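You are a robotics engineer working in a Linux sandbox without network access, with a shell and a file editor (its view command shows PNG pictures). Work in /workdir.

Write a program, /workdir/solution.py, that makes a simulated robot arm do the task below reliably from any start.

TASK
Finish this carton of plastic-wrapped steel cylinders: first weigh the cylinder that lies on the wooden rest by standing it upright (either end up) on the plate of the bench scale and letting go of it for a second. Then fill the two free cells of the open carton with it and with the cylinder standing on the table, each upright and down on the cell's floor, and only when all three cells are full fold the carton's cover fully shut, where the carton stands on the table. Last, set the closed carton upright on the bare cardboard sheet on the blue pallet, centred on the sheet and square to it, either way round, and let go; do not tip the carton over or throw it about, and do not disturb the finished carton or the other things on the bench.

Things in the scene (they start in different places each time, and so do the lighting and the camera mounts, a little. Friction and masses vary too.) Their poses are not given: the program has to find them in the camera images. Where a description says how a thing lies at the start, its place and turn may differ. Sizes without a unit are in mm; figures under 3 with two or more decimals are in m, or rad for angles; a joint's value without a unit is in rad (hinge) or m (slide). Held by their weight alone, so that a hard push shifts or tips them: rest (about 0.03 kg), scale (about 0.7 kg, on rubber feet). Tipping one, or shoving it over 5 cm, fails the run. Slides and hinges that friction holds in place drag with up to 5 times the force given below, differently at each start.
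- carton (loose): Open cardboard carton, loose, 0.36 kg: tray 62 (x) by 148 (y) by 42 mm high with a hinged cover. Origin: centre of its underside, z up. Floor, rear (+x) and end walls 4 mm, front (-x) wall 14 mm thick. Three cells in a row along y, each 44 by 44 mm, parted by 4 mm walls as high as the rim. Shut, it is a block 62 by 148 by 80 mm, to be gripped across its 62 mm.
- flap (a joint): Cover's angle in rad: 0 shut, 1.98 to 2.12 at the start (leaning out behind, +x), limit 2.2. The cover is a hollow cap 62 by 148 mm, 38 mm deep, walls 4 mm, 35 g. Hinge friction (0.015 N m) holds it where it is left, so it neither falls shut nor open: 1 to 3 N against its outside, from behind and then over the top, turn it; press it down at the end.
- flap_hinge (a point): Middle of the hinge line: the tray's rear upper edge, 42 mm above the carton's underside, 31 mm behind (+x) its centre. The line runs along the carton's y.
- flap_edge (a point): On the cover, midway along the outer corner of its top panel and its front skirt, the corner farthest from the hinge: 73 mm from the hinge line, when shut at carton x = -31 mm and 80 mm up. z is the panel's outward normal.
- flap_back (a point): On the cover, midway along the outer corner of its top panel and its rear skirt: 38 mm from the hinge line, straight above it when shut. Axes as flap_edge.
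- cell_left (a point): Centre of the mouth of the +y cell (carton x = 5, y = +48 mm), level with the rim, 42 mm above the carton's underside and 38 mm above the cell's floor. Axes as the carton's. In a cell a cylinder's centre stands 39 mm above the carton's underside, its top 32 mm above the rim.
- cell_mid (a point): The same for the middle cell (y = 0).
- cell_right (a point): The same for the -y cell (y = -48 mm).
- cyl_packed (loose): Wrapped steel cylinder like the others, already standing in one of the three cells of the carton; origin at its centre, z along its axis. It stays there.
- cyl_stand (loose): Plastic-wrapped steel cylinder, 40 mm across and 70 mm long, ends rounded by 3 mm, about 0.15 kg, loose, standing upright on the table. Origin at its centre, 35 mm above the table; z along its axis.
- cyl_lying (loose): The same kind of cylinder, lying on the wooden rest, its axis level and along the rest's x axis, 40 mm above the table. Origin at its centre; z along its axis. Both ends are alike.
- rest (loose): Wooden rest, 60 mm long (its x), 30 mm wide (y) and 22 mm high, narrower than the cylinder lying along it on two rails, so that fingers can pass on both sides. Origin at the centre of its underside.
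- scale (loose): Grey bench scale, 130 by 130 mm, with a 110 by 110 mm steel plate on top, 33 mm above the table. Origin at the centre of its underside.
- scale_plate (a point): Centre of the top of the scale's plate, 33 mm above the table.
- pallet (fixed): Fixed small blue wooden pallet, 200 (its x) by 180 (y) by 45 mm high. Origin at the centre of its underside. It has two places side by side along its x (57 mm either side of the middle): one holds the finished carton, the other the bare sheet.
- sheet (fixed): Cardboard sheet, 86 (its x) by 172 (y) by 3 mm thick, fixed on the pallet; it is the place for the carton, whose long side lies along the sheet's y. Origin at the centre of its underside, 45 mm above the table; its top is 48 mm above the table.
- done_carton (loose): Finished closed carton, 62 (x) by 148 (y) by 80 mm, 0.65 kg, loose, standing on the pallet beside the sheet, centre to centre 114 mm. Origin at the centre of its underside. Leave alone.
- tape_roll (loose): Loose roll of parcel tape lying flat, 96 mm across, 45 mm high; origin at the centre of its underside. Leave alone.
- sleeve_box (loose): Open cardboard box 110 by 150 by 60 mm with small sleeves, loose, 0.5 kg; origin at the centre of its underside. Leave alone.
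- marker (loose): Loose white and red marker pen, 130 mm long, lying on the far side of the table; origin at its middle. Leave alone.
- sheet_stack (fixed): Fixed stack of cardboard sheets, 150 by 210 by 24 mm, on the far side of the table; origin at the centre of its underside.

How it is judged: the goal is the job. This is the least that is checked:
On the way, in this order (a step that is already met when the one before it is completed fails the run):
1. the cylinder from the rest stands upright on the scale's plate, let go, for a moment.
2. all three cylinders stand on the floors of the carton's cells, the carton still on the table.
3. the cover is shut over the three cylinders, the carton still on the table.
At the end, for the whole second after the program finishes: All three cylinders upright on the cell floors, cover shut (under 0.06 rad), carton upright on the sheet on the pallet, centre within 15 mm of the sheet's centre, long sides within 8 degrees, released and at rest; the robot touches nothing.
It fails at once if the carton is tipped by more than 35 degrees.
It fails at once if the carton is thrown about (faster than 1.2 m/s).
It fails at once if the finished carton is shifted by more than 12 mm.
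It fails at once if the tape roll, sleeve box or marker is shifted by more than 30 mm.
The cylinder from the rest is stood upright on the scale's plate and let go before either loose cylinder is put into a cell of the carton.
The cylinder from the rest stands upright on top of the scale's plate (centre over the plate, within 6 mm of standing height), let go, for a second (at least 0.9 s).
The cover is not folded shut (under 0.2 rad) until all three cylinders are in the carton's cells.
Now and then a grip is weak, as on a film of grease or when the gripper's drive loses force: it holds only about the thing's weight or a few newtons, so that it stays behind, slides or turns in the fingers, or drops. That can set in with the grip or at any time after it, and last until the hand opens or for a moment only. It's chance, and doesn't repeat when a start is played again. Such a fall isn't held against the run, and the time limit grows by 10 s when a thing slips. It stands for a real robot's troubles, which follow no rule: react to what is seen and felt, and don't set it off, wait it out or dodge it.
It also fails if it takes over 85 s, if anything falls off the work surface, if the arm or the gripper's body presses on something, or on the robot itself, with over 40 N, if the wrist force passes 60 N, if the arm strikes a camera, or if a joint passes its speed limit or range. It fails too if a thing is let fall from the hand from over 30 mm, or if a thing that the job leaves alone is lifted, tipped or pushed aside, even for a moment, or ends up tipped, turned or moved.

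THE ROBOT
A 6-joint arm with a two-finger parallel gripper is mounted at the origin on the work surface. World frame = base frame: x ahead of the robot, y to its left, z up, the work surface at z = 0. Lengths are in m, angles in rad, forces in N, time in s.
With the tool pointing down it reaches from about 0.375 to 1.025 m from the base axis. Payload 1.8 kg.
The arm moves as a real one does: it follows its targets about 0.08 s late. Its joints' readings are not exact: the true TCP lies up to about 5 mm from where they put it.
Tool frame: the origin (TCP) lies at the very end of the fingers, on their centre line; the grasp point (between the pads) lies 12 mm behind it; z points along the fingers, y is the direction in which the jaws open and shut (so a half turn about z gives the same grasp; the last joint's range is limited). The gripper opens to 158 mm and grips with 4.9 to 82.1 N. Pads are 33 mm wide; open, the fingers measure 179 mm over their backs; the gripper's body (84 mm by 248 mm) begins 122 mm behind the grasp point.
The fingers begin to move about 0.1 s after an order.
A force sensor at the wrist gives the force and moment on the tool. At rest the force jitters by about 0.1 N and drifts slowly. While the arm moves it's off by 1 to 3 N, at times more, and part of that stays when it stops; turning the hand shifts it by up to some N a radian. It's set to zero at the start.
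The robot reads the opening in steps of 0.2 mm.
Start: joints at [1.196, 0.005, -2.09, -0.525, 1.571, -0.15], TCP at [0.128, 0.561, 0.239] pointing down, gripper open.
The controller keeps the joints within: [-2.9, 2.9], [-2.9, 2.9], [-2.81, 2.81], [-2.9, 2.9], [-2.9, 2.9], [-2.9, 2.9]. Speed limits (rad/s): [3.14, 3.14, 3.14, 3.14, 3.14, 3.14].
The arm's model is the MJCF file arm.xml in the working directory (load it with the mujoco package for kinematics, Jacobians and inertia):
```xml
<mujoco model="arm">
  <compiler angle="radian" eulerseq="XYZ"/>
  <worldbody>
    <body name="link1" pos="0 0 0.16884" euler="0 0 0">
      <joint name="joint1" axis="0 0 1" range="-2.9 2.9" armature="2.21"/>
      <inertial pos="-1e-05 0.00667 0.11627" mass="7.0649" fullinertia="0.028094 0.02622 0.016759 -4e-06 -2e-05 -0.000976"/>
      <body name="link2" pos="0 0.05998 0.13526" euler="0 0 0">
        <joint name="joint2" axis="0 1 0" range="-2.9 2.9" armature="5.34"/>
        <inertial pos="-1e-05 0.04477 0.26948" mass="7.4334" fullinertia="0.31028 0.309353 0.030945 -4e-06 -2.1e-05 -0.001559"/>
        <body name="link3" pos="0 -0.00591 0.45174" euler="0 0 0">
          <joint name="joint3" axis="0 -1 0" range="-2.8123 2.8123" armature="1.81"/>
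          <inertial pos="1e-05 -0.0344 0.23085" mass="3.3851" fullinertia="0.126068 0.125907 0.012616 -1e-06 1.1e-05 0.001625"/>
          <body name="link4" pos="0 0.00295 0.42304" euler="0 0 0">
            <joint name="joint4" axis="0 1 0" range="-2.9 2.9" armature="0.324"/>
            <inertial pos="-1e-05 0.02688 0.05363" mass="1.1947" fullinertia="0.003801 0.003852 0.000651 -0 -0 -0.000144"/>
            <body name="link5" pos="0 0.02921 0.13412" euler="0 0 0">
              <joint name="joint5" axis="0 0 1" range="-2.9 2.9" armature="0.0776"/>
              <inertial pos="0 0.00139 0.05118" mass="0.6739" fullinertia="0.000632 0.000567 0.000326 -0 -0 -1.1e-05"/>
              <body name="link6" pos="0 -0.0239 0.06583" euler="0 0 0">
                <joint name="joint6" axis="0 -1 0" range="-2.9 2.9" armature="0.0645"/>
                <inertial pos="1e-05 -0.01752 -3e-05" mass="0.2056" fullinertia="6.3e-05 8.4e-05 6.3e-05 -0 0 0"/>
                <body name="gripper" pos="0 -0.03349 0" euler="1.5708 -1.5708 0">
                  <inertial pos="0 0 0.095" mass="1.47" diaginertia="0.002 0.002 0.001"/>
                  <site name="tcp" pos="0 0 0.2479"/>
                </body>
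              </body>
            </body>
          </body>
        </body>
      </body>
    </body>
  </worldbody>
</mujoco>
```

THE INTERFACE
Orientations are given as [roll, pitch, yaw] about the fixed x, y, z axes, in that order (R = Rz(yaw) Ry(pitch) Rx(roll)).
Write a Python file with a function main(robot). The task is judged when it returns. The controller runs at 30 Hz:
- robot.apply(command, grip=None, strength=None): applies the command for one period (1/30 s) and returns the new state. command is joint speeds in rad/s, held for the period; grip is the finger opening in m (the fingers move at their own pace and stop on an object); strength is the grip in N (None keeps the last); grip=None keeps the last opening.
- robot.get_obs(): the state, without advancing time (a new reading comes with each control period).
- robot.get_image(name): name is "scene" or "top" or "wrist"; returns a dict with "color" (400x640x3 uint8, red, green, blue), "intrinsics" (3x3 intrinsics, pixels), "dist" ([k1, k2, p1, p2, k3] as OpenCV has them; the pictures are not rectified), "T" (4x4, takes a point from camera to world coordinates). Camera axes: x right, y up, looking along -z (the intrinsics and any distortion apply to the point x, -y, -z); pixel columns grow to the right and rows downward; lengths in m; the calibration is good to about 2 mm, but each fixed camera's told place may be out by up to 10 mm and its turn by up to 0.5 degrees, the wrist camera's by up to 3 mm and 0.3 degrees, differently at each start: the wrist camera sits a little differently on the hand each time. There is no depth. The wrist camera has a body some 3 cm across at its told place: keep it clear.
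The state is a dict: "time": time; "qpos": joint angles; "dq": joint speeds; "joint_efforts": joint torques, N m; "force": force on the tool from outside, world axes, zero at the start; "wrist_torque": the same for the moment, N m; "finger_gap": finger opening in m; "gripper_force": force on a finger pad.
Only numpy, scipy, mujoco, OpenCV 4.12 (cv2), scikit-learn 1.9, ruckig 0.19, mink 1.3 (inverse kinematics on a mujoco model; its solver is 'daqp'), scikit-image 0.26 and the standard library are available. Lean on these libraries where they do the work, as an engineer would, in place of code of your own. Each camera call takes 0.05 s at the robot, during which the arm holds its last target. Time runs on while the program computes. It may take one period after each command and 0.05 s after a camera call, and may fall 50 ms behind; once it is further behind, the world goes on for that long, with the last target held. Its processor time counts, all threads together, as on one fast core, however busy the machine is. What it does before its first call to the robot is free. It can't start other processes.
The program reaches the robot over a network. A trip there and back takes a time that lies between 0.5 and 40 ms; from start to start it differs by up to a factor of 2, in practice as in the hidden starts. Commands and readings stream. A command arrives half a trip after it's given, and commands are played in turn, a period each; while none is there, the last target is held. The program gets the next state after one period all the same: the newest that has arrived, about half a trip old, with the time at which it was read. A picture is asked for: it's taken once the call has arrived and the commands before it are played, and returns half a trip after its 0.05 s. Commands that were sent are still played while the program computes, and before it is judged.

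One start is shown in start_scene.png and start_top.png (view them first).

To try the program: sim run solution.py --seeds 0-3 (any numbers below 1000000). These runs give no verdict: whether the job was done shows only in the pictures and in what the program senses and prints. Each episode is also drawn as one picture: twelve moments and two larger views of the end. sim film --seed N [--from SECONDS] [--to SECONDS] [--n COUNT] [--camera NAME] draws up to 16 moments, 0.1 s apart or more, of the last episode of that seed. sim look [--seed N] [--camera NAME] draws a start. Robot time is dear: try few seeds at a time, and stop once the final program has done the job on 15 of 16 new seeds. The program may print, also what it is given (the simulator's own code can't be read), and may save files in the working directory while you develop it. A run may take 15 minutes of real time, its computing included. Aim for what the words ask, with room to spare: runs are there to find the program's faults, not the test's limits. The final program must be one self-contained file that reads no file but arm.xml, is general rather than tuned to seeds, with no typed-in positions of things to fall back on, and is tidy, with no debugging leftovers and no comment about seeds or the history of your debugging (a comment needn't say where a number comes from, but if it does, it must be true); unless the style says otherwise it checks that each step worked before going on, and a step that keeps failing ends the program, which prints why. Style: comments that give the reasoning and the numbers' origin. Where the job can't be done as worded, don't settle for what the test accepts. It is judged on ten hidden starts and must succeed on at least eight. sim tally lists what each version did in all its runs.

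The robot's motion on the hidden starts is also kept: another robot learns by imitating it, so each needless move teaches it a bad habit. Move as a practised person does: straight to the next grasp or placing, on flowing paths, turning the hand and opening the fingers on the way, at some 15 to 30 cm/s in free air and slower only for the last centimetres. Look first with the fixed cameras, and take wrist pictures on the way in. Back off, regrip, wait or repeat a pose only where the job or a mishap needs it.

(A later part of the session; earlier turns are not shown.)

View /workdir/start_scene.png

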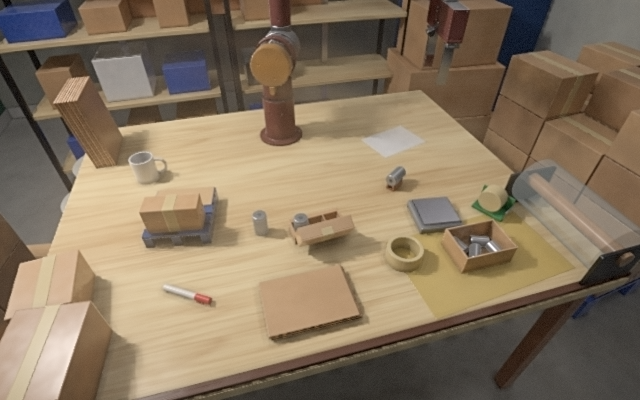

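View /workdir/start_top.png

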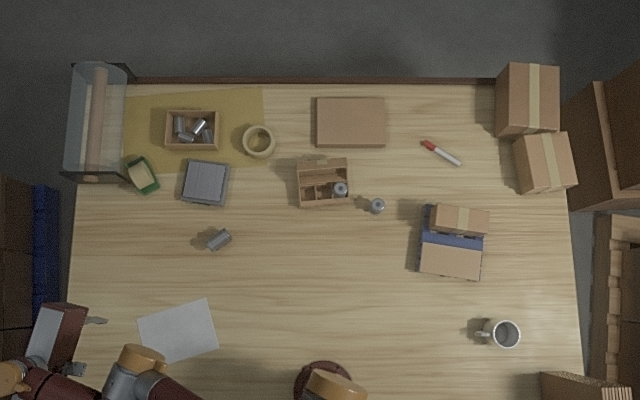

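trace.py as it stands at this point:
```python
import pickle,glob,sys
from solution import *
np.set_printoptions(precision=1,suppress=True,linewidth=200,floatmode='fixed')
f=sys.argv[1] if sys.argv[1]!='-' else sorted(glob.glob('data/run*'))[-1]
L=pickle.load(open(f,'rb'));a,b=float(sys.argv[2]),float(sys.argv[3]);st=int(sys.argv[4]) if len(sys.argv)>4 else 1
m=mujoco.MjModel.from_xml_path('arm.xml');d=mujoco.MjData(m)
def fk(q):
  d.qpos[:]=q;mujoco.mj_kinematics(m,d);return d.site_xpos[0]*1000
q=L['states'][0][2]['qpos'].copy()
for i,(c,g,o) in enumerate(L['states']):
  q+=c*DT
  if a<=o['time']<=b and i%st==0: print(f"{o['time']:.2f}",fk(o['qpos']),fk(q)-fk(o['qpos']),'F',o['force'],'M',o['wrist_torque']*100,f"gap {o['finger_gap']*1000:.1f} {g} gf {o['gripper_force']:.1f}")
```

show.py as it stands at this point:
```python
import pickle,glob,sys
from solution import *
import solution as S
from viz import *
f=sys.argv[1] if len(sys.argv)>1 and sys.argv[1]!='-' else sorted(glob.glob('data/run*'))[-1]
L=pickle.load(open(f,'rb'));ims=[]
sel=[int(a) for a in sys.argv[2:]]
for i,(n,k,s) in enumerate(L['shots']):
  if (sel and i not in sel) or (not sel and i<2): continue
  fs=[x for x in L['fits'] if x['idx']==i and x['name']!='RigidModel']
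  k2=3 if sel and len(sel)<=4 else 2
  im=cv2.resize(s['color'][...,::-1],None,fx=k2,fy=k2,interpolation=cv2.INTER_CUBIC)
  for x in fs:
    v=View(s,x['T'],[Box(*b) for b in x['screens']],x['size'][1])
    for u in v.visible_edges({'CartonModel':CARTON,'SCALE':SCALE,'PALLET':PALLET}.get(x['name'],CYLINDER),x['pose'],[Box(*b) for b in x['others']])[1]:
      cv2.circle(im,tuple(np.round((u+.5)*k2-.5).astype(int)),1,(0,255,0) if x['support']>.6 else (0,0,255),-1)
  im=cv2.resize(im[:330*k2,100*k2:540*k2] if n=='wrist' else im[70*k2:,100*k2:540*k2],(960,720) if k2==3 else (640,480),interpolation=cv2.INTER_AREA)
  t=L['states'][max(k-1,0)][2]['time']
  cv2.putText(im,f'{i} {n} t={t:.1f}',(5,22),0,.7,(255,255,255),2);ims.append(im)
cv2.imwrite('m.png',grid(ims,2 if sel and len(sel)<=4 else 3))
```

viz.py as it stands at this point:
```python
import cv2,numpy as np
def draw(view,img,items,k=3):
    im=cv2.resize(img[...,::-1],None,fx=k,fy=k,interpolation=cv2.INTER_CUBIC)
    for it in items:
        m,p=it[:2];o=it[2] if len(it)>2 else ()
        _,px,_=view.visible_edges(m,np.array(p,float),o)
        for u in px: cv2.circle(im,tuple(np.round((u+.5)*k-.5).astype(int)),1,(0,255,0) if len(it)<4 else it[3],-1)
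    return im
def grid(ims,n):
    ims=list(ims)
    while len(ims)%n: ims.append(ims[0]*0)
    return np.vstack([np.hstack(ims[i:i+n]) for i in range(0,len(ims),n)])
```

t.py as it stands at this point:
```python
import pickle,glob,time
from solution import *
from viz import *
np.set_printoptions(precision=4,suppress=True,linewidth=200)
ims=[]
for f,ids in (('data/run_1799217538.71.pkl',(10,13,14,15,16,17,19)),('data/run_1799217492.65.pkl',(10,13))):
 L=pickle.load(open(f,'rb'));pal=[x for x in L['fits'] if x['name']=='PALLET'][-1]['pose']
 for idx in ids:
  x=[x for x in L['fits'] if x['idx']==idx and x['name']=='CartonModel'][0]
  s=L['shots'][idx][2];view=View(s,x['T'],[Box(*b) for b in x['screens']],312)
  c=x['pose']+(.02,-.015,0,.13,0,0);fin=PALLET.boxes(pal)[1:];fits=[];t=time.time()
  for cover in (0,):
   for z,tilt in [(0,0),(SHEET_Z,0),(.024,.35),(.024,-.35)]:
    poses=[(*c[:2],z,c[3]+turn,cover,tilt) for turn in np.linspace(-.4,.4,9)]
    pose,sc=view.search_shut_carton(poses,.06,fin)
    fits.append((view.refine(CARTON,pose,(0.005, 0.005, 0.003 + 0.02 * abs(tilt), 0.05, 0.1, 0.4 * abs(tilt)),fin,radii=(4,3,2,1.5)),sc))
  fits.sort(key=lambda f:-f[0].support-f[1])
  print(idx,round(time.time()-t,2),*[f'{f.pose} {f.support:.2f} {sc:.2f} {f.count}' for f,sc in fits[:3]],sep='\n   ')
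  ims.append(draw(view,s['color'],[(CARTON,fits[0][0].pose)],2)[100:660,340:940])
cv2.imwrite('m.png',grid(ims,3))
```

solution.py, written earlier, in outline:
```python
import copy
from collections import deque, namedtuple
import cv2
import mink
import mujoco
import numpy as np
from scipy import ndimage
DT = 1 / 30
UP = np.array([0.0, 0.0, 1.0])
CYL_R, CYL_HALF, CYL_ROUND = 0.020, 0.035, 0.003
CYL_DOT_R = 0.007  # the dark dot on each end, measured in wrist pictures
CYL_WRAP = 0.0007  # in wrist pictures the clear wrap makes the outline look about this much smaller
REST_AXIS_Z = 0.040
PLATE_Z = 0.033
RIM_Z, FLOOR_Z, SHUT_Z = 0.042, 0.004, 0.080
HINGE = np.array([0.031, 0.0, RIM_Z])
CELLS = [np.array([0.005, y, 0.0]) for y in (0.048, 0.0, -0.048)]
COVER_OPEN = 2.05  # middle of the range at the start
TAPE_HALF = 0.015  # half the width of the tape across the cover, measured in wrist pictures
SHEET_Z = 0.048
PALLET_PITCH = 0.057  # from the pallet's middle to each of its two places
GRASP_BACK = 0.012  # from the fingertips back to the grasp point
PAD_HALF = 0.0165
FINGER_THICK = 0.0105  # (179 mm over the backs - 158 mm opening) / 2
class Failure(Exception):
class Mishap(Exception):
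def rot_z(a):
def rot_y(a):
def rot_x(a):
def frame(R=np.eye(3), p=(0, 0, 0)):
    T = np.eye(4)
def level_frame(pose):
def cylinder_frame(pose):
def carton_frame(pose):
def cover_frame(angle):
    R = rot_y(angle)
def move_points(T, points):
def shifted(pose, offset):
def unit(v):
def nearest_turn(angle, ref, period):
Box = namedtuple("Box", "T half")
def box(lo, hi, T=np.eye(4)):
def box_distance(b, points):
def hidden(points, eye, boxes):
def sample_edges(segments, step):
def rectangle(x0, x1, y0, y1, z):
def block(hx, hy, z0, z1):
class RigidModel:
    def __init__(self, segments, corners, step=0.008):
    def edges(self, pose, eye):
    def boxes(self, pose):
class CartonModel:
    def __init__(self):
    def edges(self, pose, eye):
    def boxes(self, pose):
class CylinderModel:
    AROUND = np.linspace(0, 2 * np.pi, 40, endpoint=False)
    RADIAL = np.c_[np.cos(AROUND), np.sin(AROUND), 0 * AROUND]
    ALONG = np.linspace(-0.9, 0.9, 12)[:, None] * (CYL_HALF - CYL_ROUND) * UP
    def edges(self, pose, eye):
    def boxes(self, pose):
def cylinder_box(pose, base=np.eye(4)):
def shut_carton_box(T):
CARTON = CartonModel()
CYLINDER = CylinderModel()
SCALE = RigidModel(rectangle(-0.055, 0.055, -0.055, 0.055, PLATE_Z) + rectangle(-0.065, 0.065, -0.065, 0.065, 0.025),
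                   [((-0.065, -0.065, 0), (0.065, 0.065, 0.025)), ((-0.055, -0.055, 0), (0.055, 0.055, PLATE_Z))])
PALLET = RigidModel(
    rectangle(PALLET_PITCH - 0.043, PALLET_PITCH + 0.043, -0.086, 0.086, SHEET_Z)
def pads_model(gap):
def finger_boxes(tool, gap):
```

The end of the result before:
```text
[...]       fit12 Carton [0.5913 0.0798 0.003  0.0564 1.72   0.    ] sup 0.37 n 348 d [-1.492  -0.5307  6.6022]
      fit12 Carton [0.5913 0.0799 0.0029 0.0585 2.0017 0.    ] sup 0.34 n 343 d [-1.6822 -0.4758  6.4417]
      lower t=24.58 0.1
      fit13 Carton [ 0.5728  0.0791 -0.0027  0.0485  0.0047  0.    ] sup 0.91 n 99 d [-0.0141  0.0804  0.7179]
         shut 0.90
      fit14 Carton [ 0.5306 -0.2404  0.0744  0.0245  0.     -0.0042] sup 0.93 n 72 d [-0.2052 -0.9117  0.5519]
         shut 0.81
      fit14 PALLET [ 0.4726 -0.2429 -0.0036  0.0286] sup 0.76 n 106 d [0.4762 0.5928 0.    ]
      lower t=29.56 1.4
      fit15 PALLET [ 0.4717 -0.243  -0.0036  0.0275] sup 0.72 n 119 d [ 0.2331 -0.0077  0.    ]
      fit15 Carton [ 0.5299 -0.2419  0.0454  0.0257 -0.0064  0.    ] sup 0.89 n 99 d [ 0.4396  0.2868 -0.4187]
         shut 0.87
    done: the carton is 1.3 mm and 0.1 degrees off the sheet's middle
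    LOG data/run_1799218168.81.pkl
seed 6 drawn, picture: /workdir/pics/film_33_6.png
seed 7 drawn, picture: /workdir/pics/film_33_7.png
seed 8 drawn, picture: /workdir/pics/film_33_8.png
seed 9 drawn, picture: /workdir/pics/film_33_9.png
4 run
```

```bash
cd /workdir; f(){ python trace.py $@ | sed 's/\] \[.*\] F/] F/'; echo; }; f data/run_1799218168.81.pkl 20.9 21.7; f data/run_1799218203.51.pkl 19.6 20.3; f data/run_1799218219.72.pkl 15 17.8 3; python show.py data/run_1799218203.51.pkl 12 13 14 15; mv m.png m2.png; cat > t.py <<'E'
import pickle,glob
from solution import *
from viz import *
ims=[]
for f,ids in (('8215.31',(3,8,14,16)),('8219.72',(7,9,10,11)),('8168.81',(3,5)),('8203.51',(3,5))):
 L=pickle.load(open(f'data/run_179921{f}.pkl','rb'))
 for idx in ids:
  x=[x for x in L['fits'] if x['idx']==idx][0]
  s=L['shots'][idx][2];v=View(s,x['T'],[Box(*b) for b in x['screens']],312)
  ims.append(draw(v,s['color'],[(CYLINDER,x['pose'])],4)[165*4:305*4,240*4:350*4])
cv2.imwrite('m.png',grid(ims,4))
E
python t.py
```

View /workdir/m.png

View /workdir/m2.png

```text
20.91 [657.8  85.0  85.6] F [ 0.4 -0.1  0.9] M [-21.5 -46.4   3.8] gap 0.4 0.0 gf 0.8
20.94 [654.5  84.8  88.0] F [ 1.4 -1.7  1.1] M [-24.8 -52.3   2.8] gap 0.4 0.0 gf 1.0
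20.98 [651.1  84.7  90.1] F [ 0.9 -2.1  0.6] M [-20.7 -64.3   4.2] gap 0.4 0.0 gf 1.2
21.01 [647.9  84.5  92.2] F [ 1.4 -1.8  0.6] M [ -4.2 -65.8   3.1] gap 0.4 0.0 gf 1.2
21.04 [644.5  84.3  94.2] F [ 0.8 -0.5  2.2] M [ 14.5 -68.7   3.1] gap 0.4 0.0 gf 1.4
21.07 [641.0  84.1  95.9] F [1.4 1.0 3.3] M [ 28.5 -69.5   2.3] gap 0.4 0.0 gf 1.5
21.11 [637.5  83.9  97.3] F [1.0 1.7 3.7] M [ 43.6 -72.3   2.1] gap 0.4 0.0 gf 1.8
21.14 [633.9  83.7  98.6] F [1.7 2.4 4.2] M [ 60.4 -74.0   1.9] gap 0.4 0.0 gf 2.1
21.18 [630.1  83.5  99.6] F [1.0 3.0 5.7] M [ 75.2 -76.1   0.0] gap 0.4 0.0 gf 2.6
21.21 [625.9  82.8 100.1] F [1.5 2.1 4.7] M [ 59.9 -62.3   2.0] gap 0.4 0.0 gf 2.1
21.24 [621.7  82.5 100.4] F [0.5 2.4 8.9] M [ 69.1 -52.4   0.1] gap 0.4 0.0 gf 3.7
21.27 [618.0  82.3 100.8] F [0.5 2.8 8.6] M [ 77.3 -41.1   1.3] gap 0.4 0.0 gf 3.0
21.31 [614.0  81.9 100.7] F [-0.6  1.0  7.3] M [ 61.6 -21.7   0.7] gap 0.4 0.0 gf 3.0
21.34 [609.9  81.7 100.2] F [-2.5  0.6 12.4] M [61.5 10.2  2.0] gap 0.4 0.0 gf 4.3
21.38 [605.7  81.3  99.4] F [-3.6  0.9 11.3] M [60.0 28.7  1.2] gap 0.5 0.0 gf 4.0
21.41 [601.5  80.9  98.3] F [-1.4  1.4  6.7] M [54.4  5.9 -0.2] gap 0.5 0.0 gf 2.1
21.44 [597.1  80.7  96.7] F [-6.6  1.9 14.2] M [ 55.4 111.2   0.1] gap 0.5 0.0 gf 5.2
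21.48 [593.1  80.5  95.4] F [-8.2  1.9 14.0] M [ 55.6 130.1   2.1] gap 0.5 0.0 gf 4.8
21.51 [589.7  80.3  93.6] F [-12.2   0.6  10.0] M [ 33.0 174.6   0.5] gap 0.5 0.0 gf 4.0
21.54 [589.5  80.2  92.3] F [-10.0   2.3  11.7] M [ 29.3 211.5   2.0] gap 0.5 0.0 gf 5.8
21.57 [591.0  79.3  92.9] F [-0.5  1.3 -0.3] M [ 22.5 -18.7   4.2] gap 0.5 0.082 gf 0.0
21.61 [591.5  77.3  93.2] F [-0.6 -2.4  0.4] M [-33.1 -17.1   2.2] gap 0.5 0.082 gf 0.0
21.64 [590.9  77.5  93.0] F [-2.4 -1.4  0.1] M [-22.8   0.5   2.8] gap 0.5 0.082 gf 0.0
21.68 [590.3  79.1  92.4] F [-2.1  1.4 -0.4] M [12.8  0.9  2.6] gap 3.8 0.082 gf 0.0

19.61 [590.4   2.6  91.3] F [ 0.9 -1.3  0.1] M [-22.4 -39.7  -0.1] gap 0.4 0.0 gf 0.9
19.64 [587.0   3.0  93.4] F [-0.4 -1.8  0.6] M [-20.6 -39.6  -0.8] gap 0.4 0.0 gf 0.8
19.68 [583.6   3.4  95.4] F [ 0.6 -0.6  0.7] M [-16.1 -45.1  -1.1] gap 0.4 0.0 gf 1.0
19.71 [579.9   3.8  97.1] F [ 1.5 -1.7  2.5] M [-13.4 -54.6  -1.6] gap 0.4 0.0 gf 1.2
19.74 [576.2   4.2  98.6] F [ 2.4 -1.0  2.7] M [-11.7 -59.8  -1.1] gap 0.4 0.0 gf 1.5
19.77 [572.4   4.6  99.8] F [ 0.8 -2.1  4.0] M [ -9.1 -60.5  -1.6] gap 0.4 0.0 gf 1.8
19.81 [568.7   5.0 100.8] F [ 1.2 -1.2  6.0] M [ -6.1 -62.5  -2.3] gap 0.4 0.0 gf 2.2
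19.84 [564.8   5.5 101.5] F [1.4 0.6 7.4] M [ -3.2 -61.6  -0.5] gap 0.4 0.0 gf 2.8
19.88 [560.7   5.9 101.9] F [2.1 0.6 8.9] M [ -2.6 -49.5  -1.9] gap 0.4 0.0 gf 2.8
19.91 [556.0   6.4 101.6] F [ 1.6 -0.7  8.5] M [ -2.8 -38.5  -1.0] gap 0.4 0.0 gf 2.6
19.94 [550.9   7.0 100.6] F [-0.8 -0.2  8.2] M [ -5.9 -22.7  -1.7] gap 0.4 0.0 gf 2.3
19.98 [546.0   7.5  99.4] F [-1.7 -0.7  8.7] M [-1.1 19.2 -1.5] gap 0.5 0.0 gf 3.3
20.01 [541.6   8.0  98.4] F [-3.0 -1.4 10.0] M [-0.2 44.5 -2.2] gap 0.5 0.0 gf 3.6
20.04 [537.7   8.5  97.4] F [-2.7 -1.4  9.5] M [-2.1 52.1 -2.3] gap 0.5 0.0 gf 3.3
20.07 [533.8   8.9  96.1] F [-3.7 -0.3 12.4] M [ 3.7 94.7 -1.7] gap 0.5 0.0 gf 4.0
20.11 [530.0   9.3  94.6] F [-6.1  0.8 13.7] M [  8.7 131.9  -2.6] gap 0.5 0.0 gf 4.4
20.14 [526.3   9.8  92.8] F [-7.5  1.8 14.3] M [  9.0 163.0  -2.3] gap 0.5 0.0 gf 4.6
20.18 [522.5  10.2  90.5] F [-8.7  0.5 13.5] M [  6.3 217.0  -2.2] gap 0.5 0.0 gf 4.6
20.21 [520.6  10.5  88.7] F [-9.6  1.1  5.6] M [ -6.8 200.0   0.1] gap 0.5 0.0 gf 3.5
20.24 [522.1  10.4  89.3] F [-1.3  0.9 -1.2] M [ 1.8  2.2 -2.8] gap 0.5 0.082 gf 0.0
20.27 [523.9   9.4  90.8] F [ 0.3 -1.8  1.1] M [-28.7 -13.5  -2.5] gap 0.5 0.082 gf 0.0

15.02 [288.4 333.9  80.0] F [1.5 2.7 0.2] M [-4.1  0.9  0.5] gap 66.1 0.066 gf 0.0
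15.12 [288.9 333.0  80.1] F [ 2.1  2.9 -0.7] M [-8.1 -2.0  0.3] gap 66.1 0.066 gf 0.0
15.22 [289.6 333.2  81.3] F [ 2.2  3.5 -0.4] M [-5.9 -6.1  0.8] gap 66.1 0.0 gf 0.0
15.32 [288.8 333.3  81.8] F [2.1 3.8 0.0] M [-2.3 -2.3  1.1] gap 57.6 0.0 gf 0.0
15.42 [286.9 332.2  80.7] F [2.3 3.7 1.4] M [ 7.7 -5.0  1.5] gap 39.3 0.0 gf 25.0
15.52 [286.9 332.1  80.6] F [2.5 3.8 4.3] M [ 18.5 -18.9   0.4] gap 39.3 0.0 gf 25.0
15.62 [286.1 331.3  80.0] F [2.9 3.9 1.2] M [  4.2 -17.2   0.5] gap 39.5 0.0 gf 9.1
15.72 [283.0 329.0  80.6] F [ 2.7  3.9 -1.7] M [ 5.0 -3.1  1.1] gap 39.5 0.0 gf 6.0
15.82 [283.0 325.7  89.1] F [-0.2  2.9 -2.3] M [ 9.4 24.4 -0.2] gap 39.3 0.0 gf 6.0
15.92 [293.4 317.8 105.4] F [2.0 4.1 0.2] M [14.1 15.7  0.9] gap 38.2 0.0 gf 25.0
16.02 [310.9 300.7 118.0] F [ 1.6  3.1 -1.1] M [7.2 3.5 0.8] gap 38.2 0.0 gf 25.0
16.12 [328.7 278.3 123.1] F [ 0.6  3.7 -1.7] M [-3.4  1.2  1.0] gap 38.2 0.0 gf 25.0
16.22 [346.2 255.1 124.5] F [ 2.3  2.9 -1.9] M [-6.8  0.4  1.4] gap 38.2 0.0 gf 25.0
16.32 [364.0 232.2 126.2] F [ 1.5  1.9 -2.5] M [-5.3  2.8  1.1] gap 38.2 0.0 gf 25.0
16.42 [383.0 210.0 129.1] F [ 0.7  3.7 -3.2] M [-0.8 -0.1  1.7] gap 38.2 0.0 gf 25.0
16.52 [401.4 187.5 131.5] F [ 1.0  3.6 -1.8] M [ 0.1 -0.4  0.9] gap 38.2 0.0 gf 25.0
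16.62 [419.5 164.7 133.5] F [ 1.0  3.5 -1.1] M [-3.8 -0.1  1.7] gap 38.2 0.0 gf 25.0
16.72 [437.2 142.5 135.4] F [ 2.1  3.6 -1.2] M [-11.7  -4.2   1.7] gap 38.2 0.0 gf 25.0
16.82 [452.5 123.4 137.2] F [ 3.0  2.3 -0.4] M [-18.0 -10.7   0.9] gap 38.2 0.0 gf 25.0
16.92 [462.8 110.6 138.3] F [ 2.1  2.6 -0.8] M [-17.5  -9.3   0.8] gap 38.2 0.0 gf 25.0
17.07 [469.6 103.1 139.1] F [ 2.6  2.8 -0.9] M [-11.4  -6.5   1.2] gap 38.2 0.0 gf 25.0
17.18 [469.9 102.7 138.7] F [ 2.4  3.3 -0.6] M [-11.9  -2.7   0.2] gap 38.2 0.0 gf 25.0
17.27 [470.7 103.7 136.5] F [ 2.1  3.4 -0.1] M [-2.8 -1.2  0.5] gap 38.2 0.0 gf 25.0
17.38 [471.3 104.1 128.5] F [2.5 3.9 0.3] M [-6.3 -6.2  1.2] gap 38.2 0.0 gf 25.0
17.48 [468.0 105.0 113.8] F [ 1.5  1.3 -2.9] M [4.3 3.9 1.2] gap 38.2 0.0 gf 25.0
17.57 [466.6 104.7 101.5] F [-5.7  4.0 11.6] M [-47.1 152.6   1.1] gap 38.2 0.0 gf 25.1
17.68 [465.8 104.4  96.3] F [ 0.1  4.3 -5.7] M [ 7.5 18.2 -0.5] gap 38.2 0.0 gf 25.0
17.77 [470.0 104.6 101.9] F [5.5 4.0 1.2] M [ -2.1 -38.5   2.0] gap 38.2 0.0 gf 25.0
```

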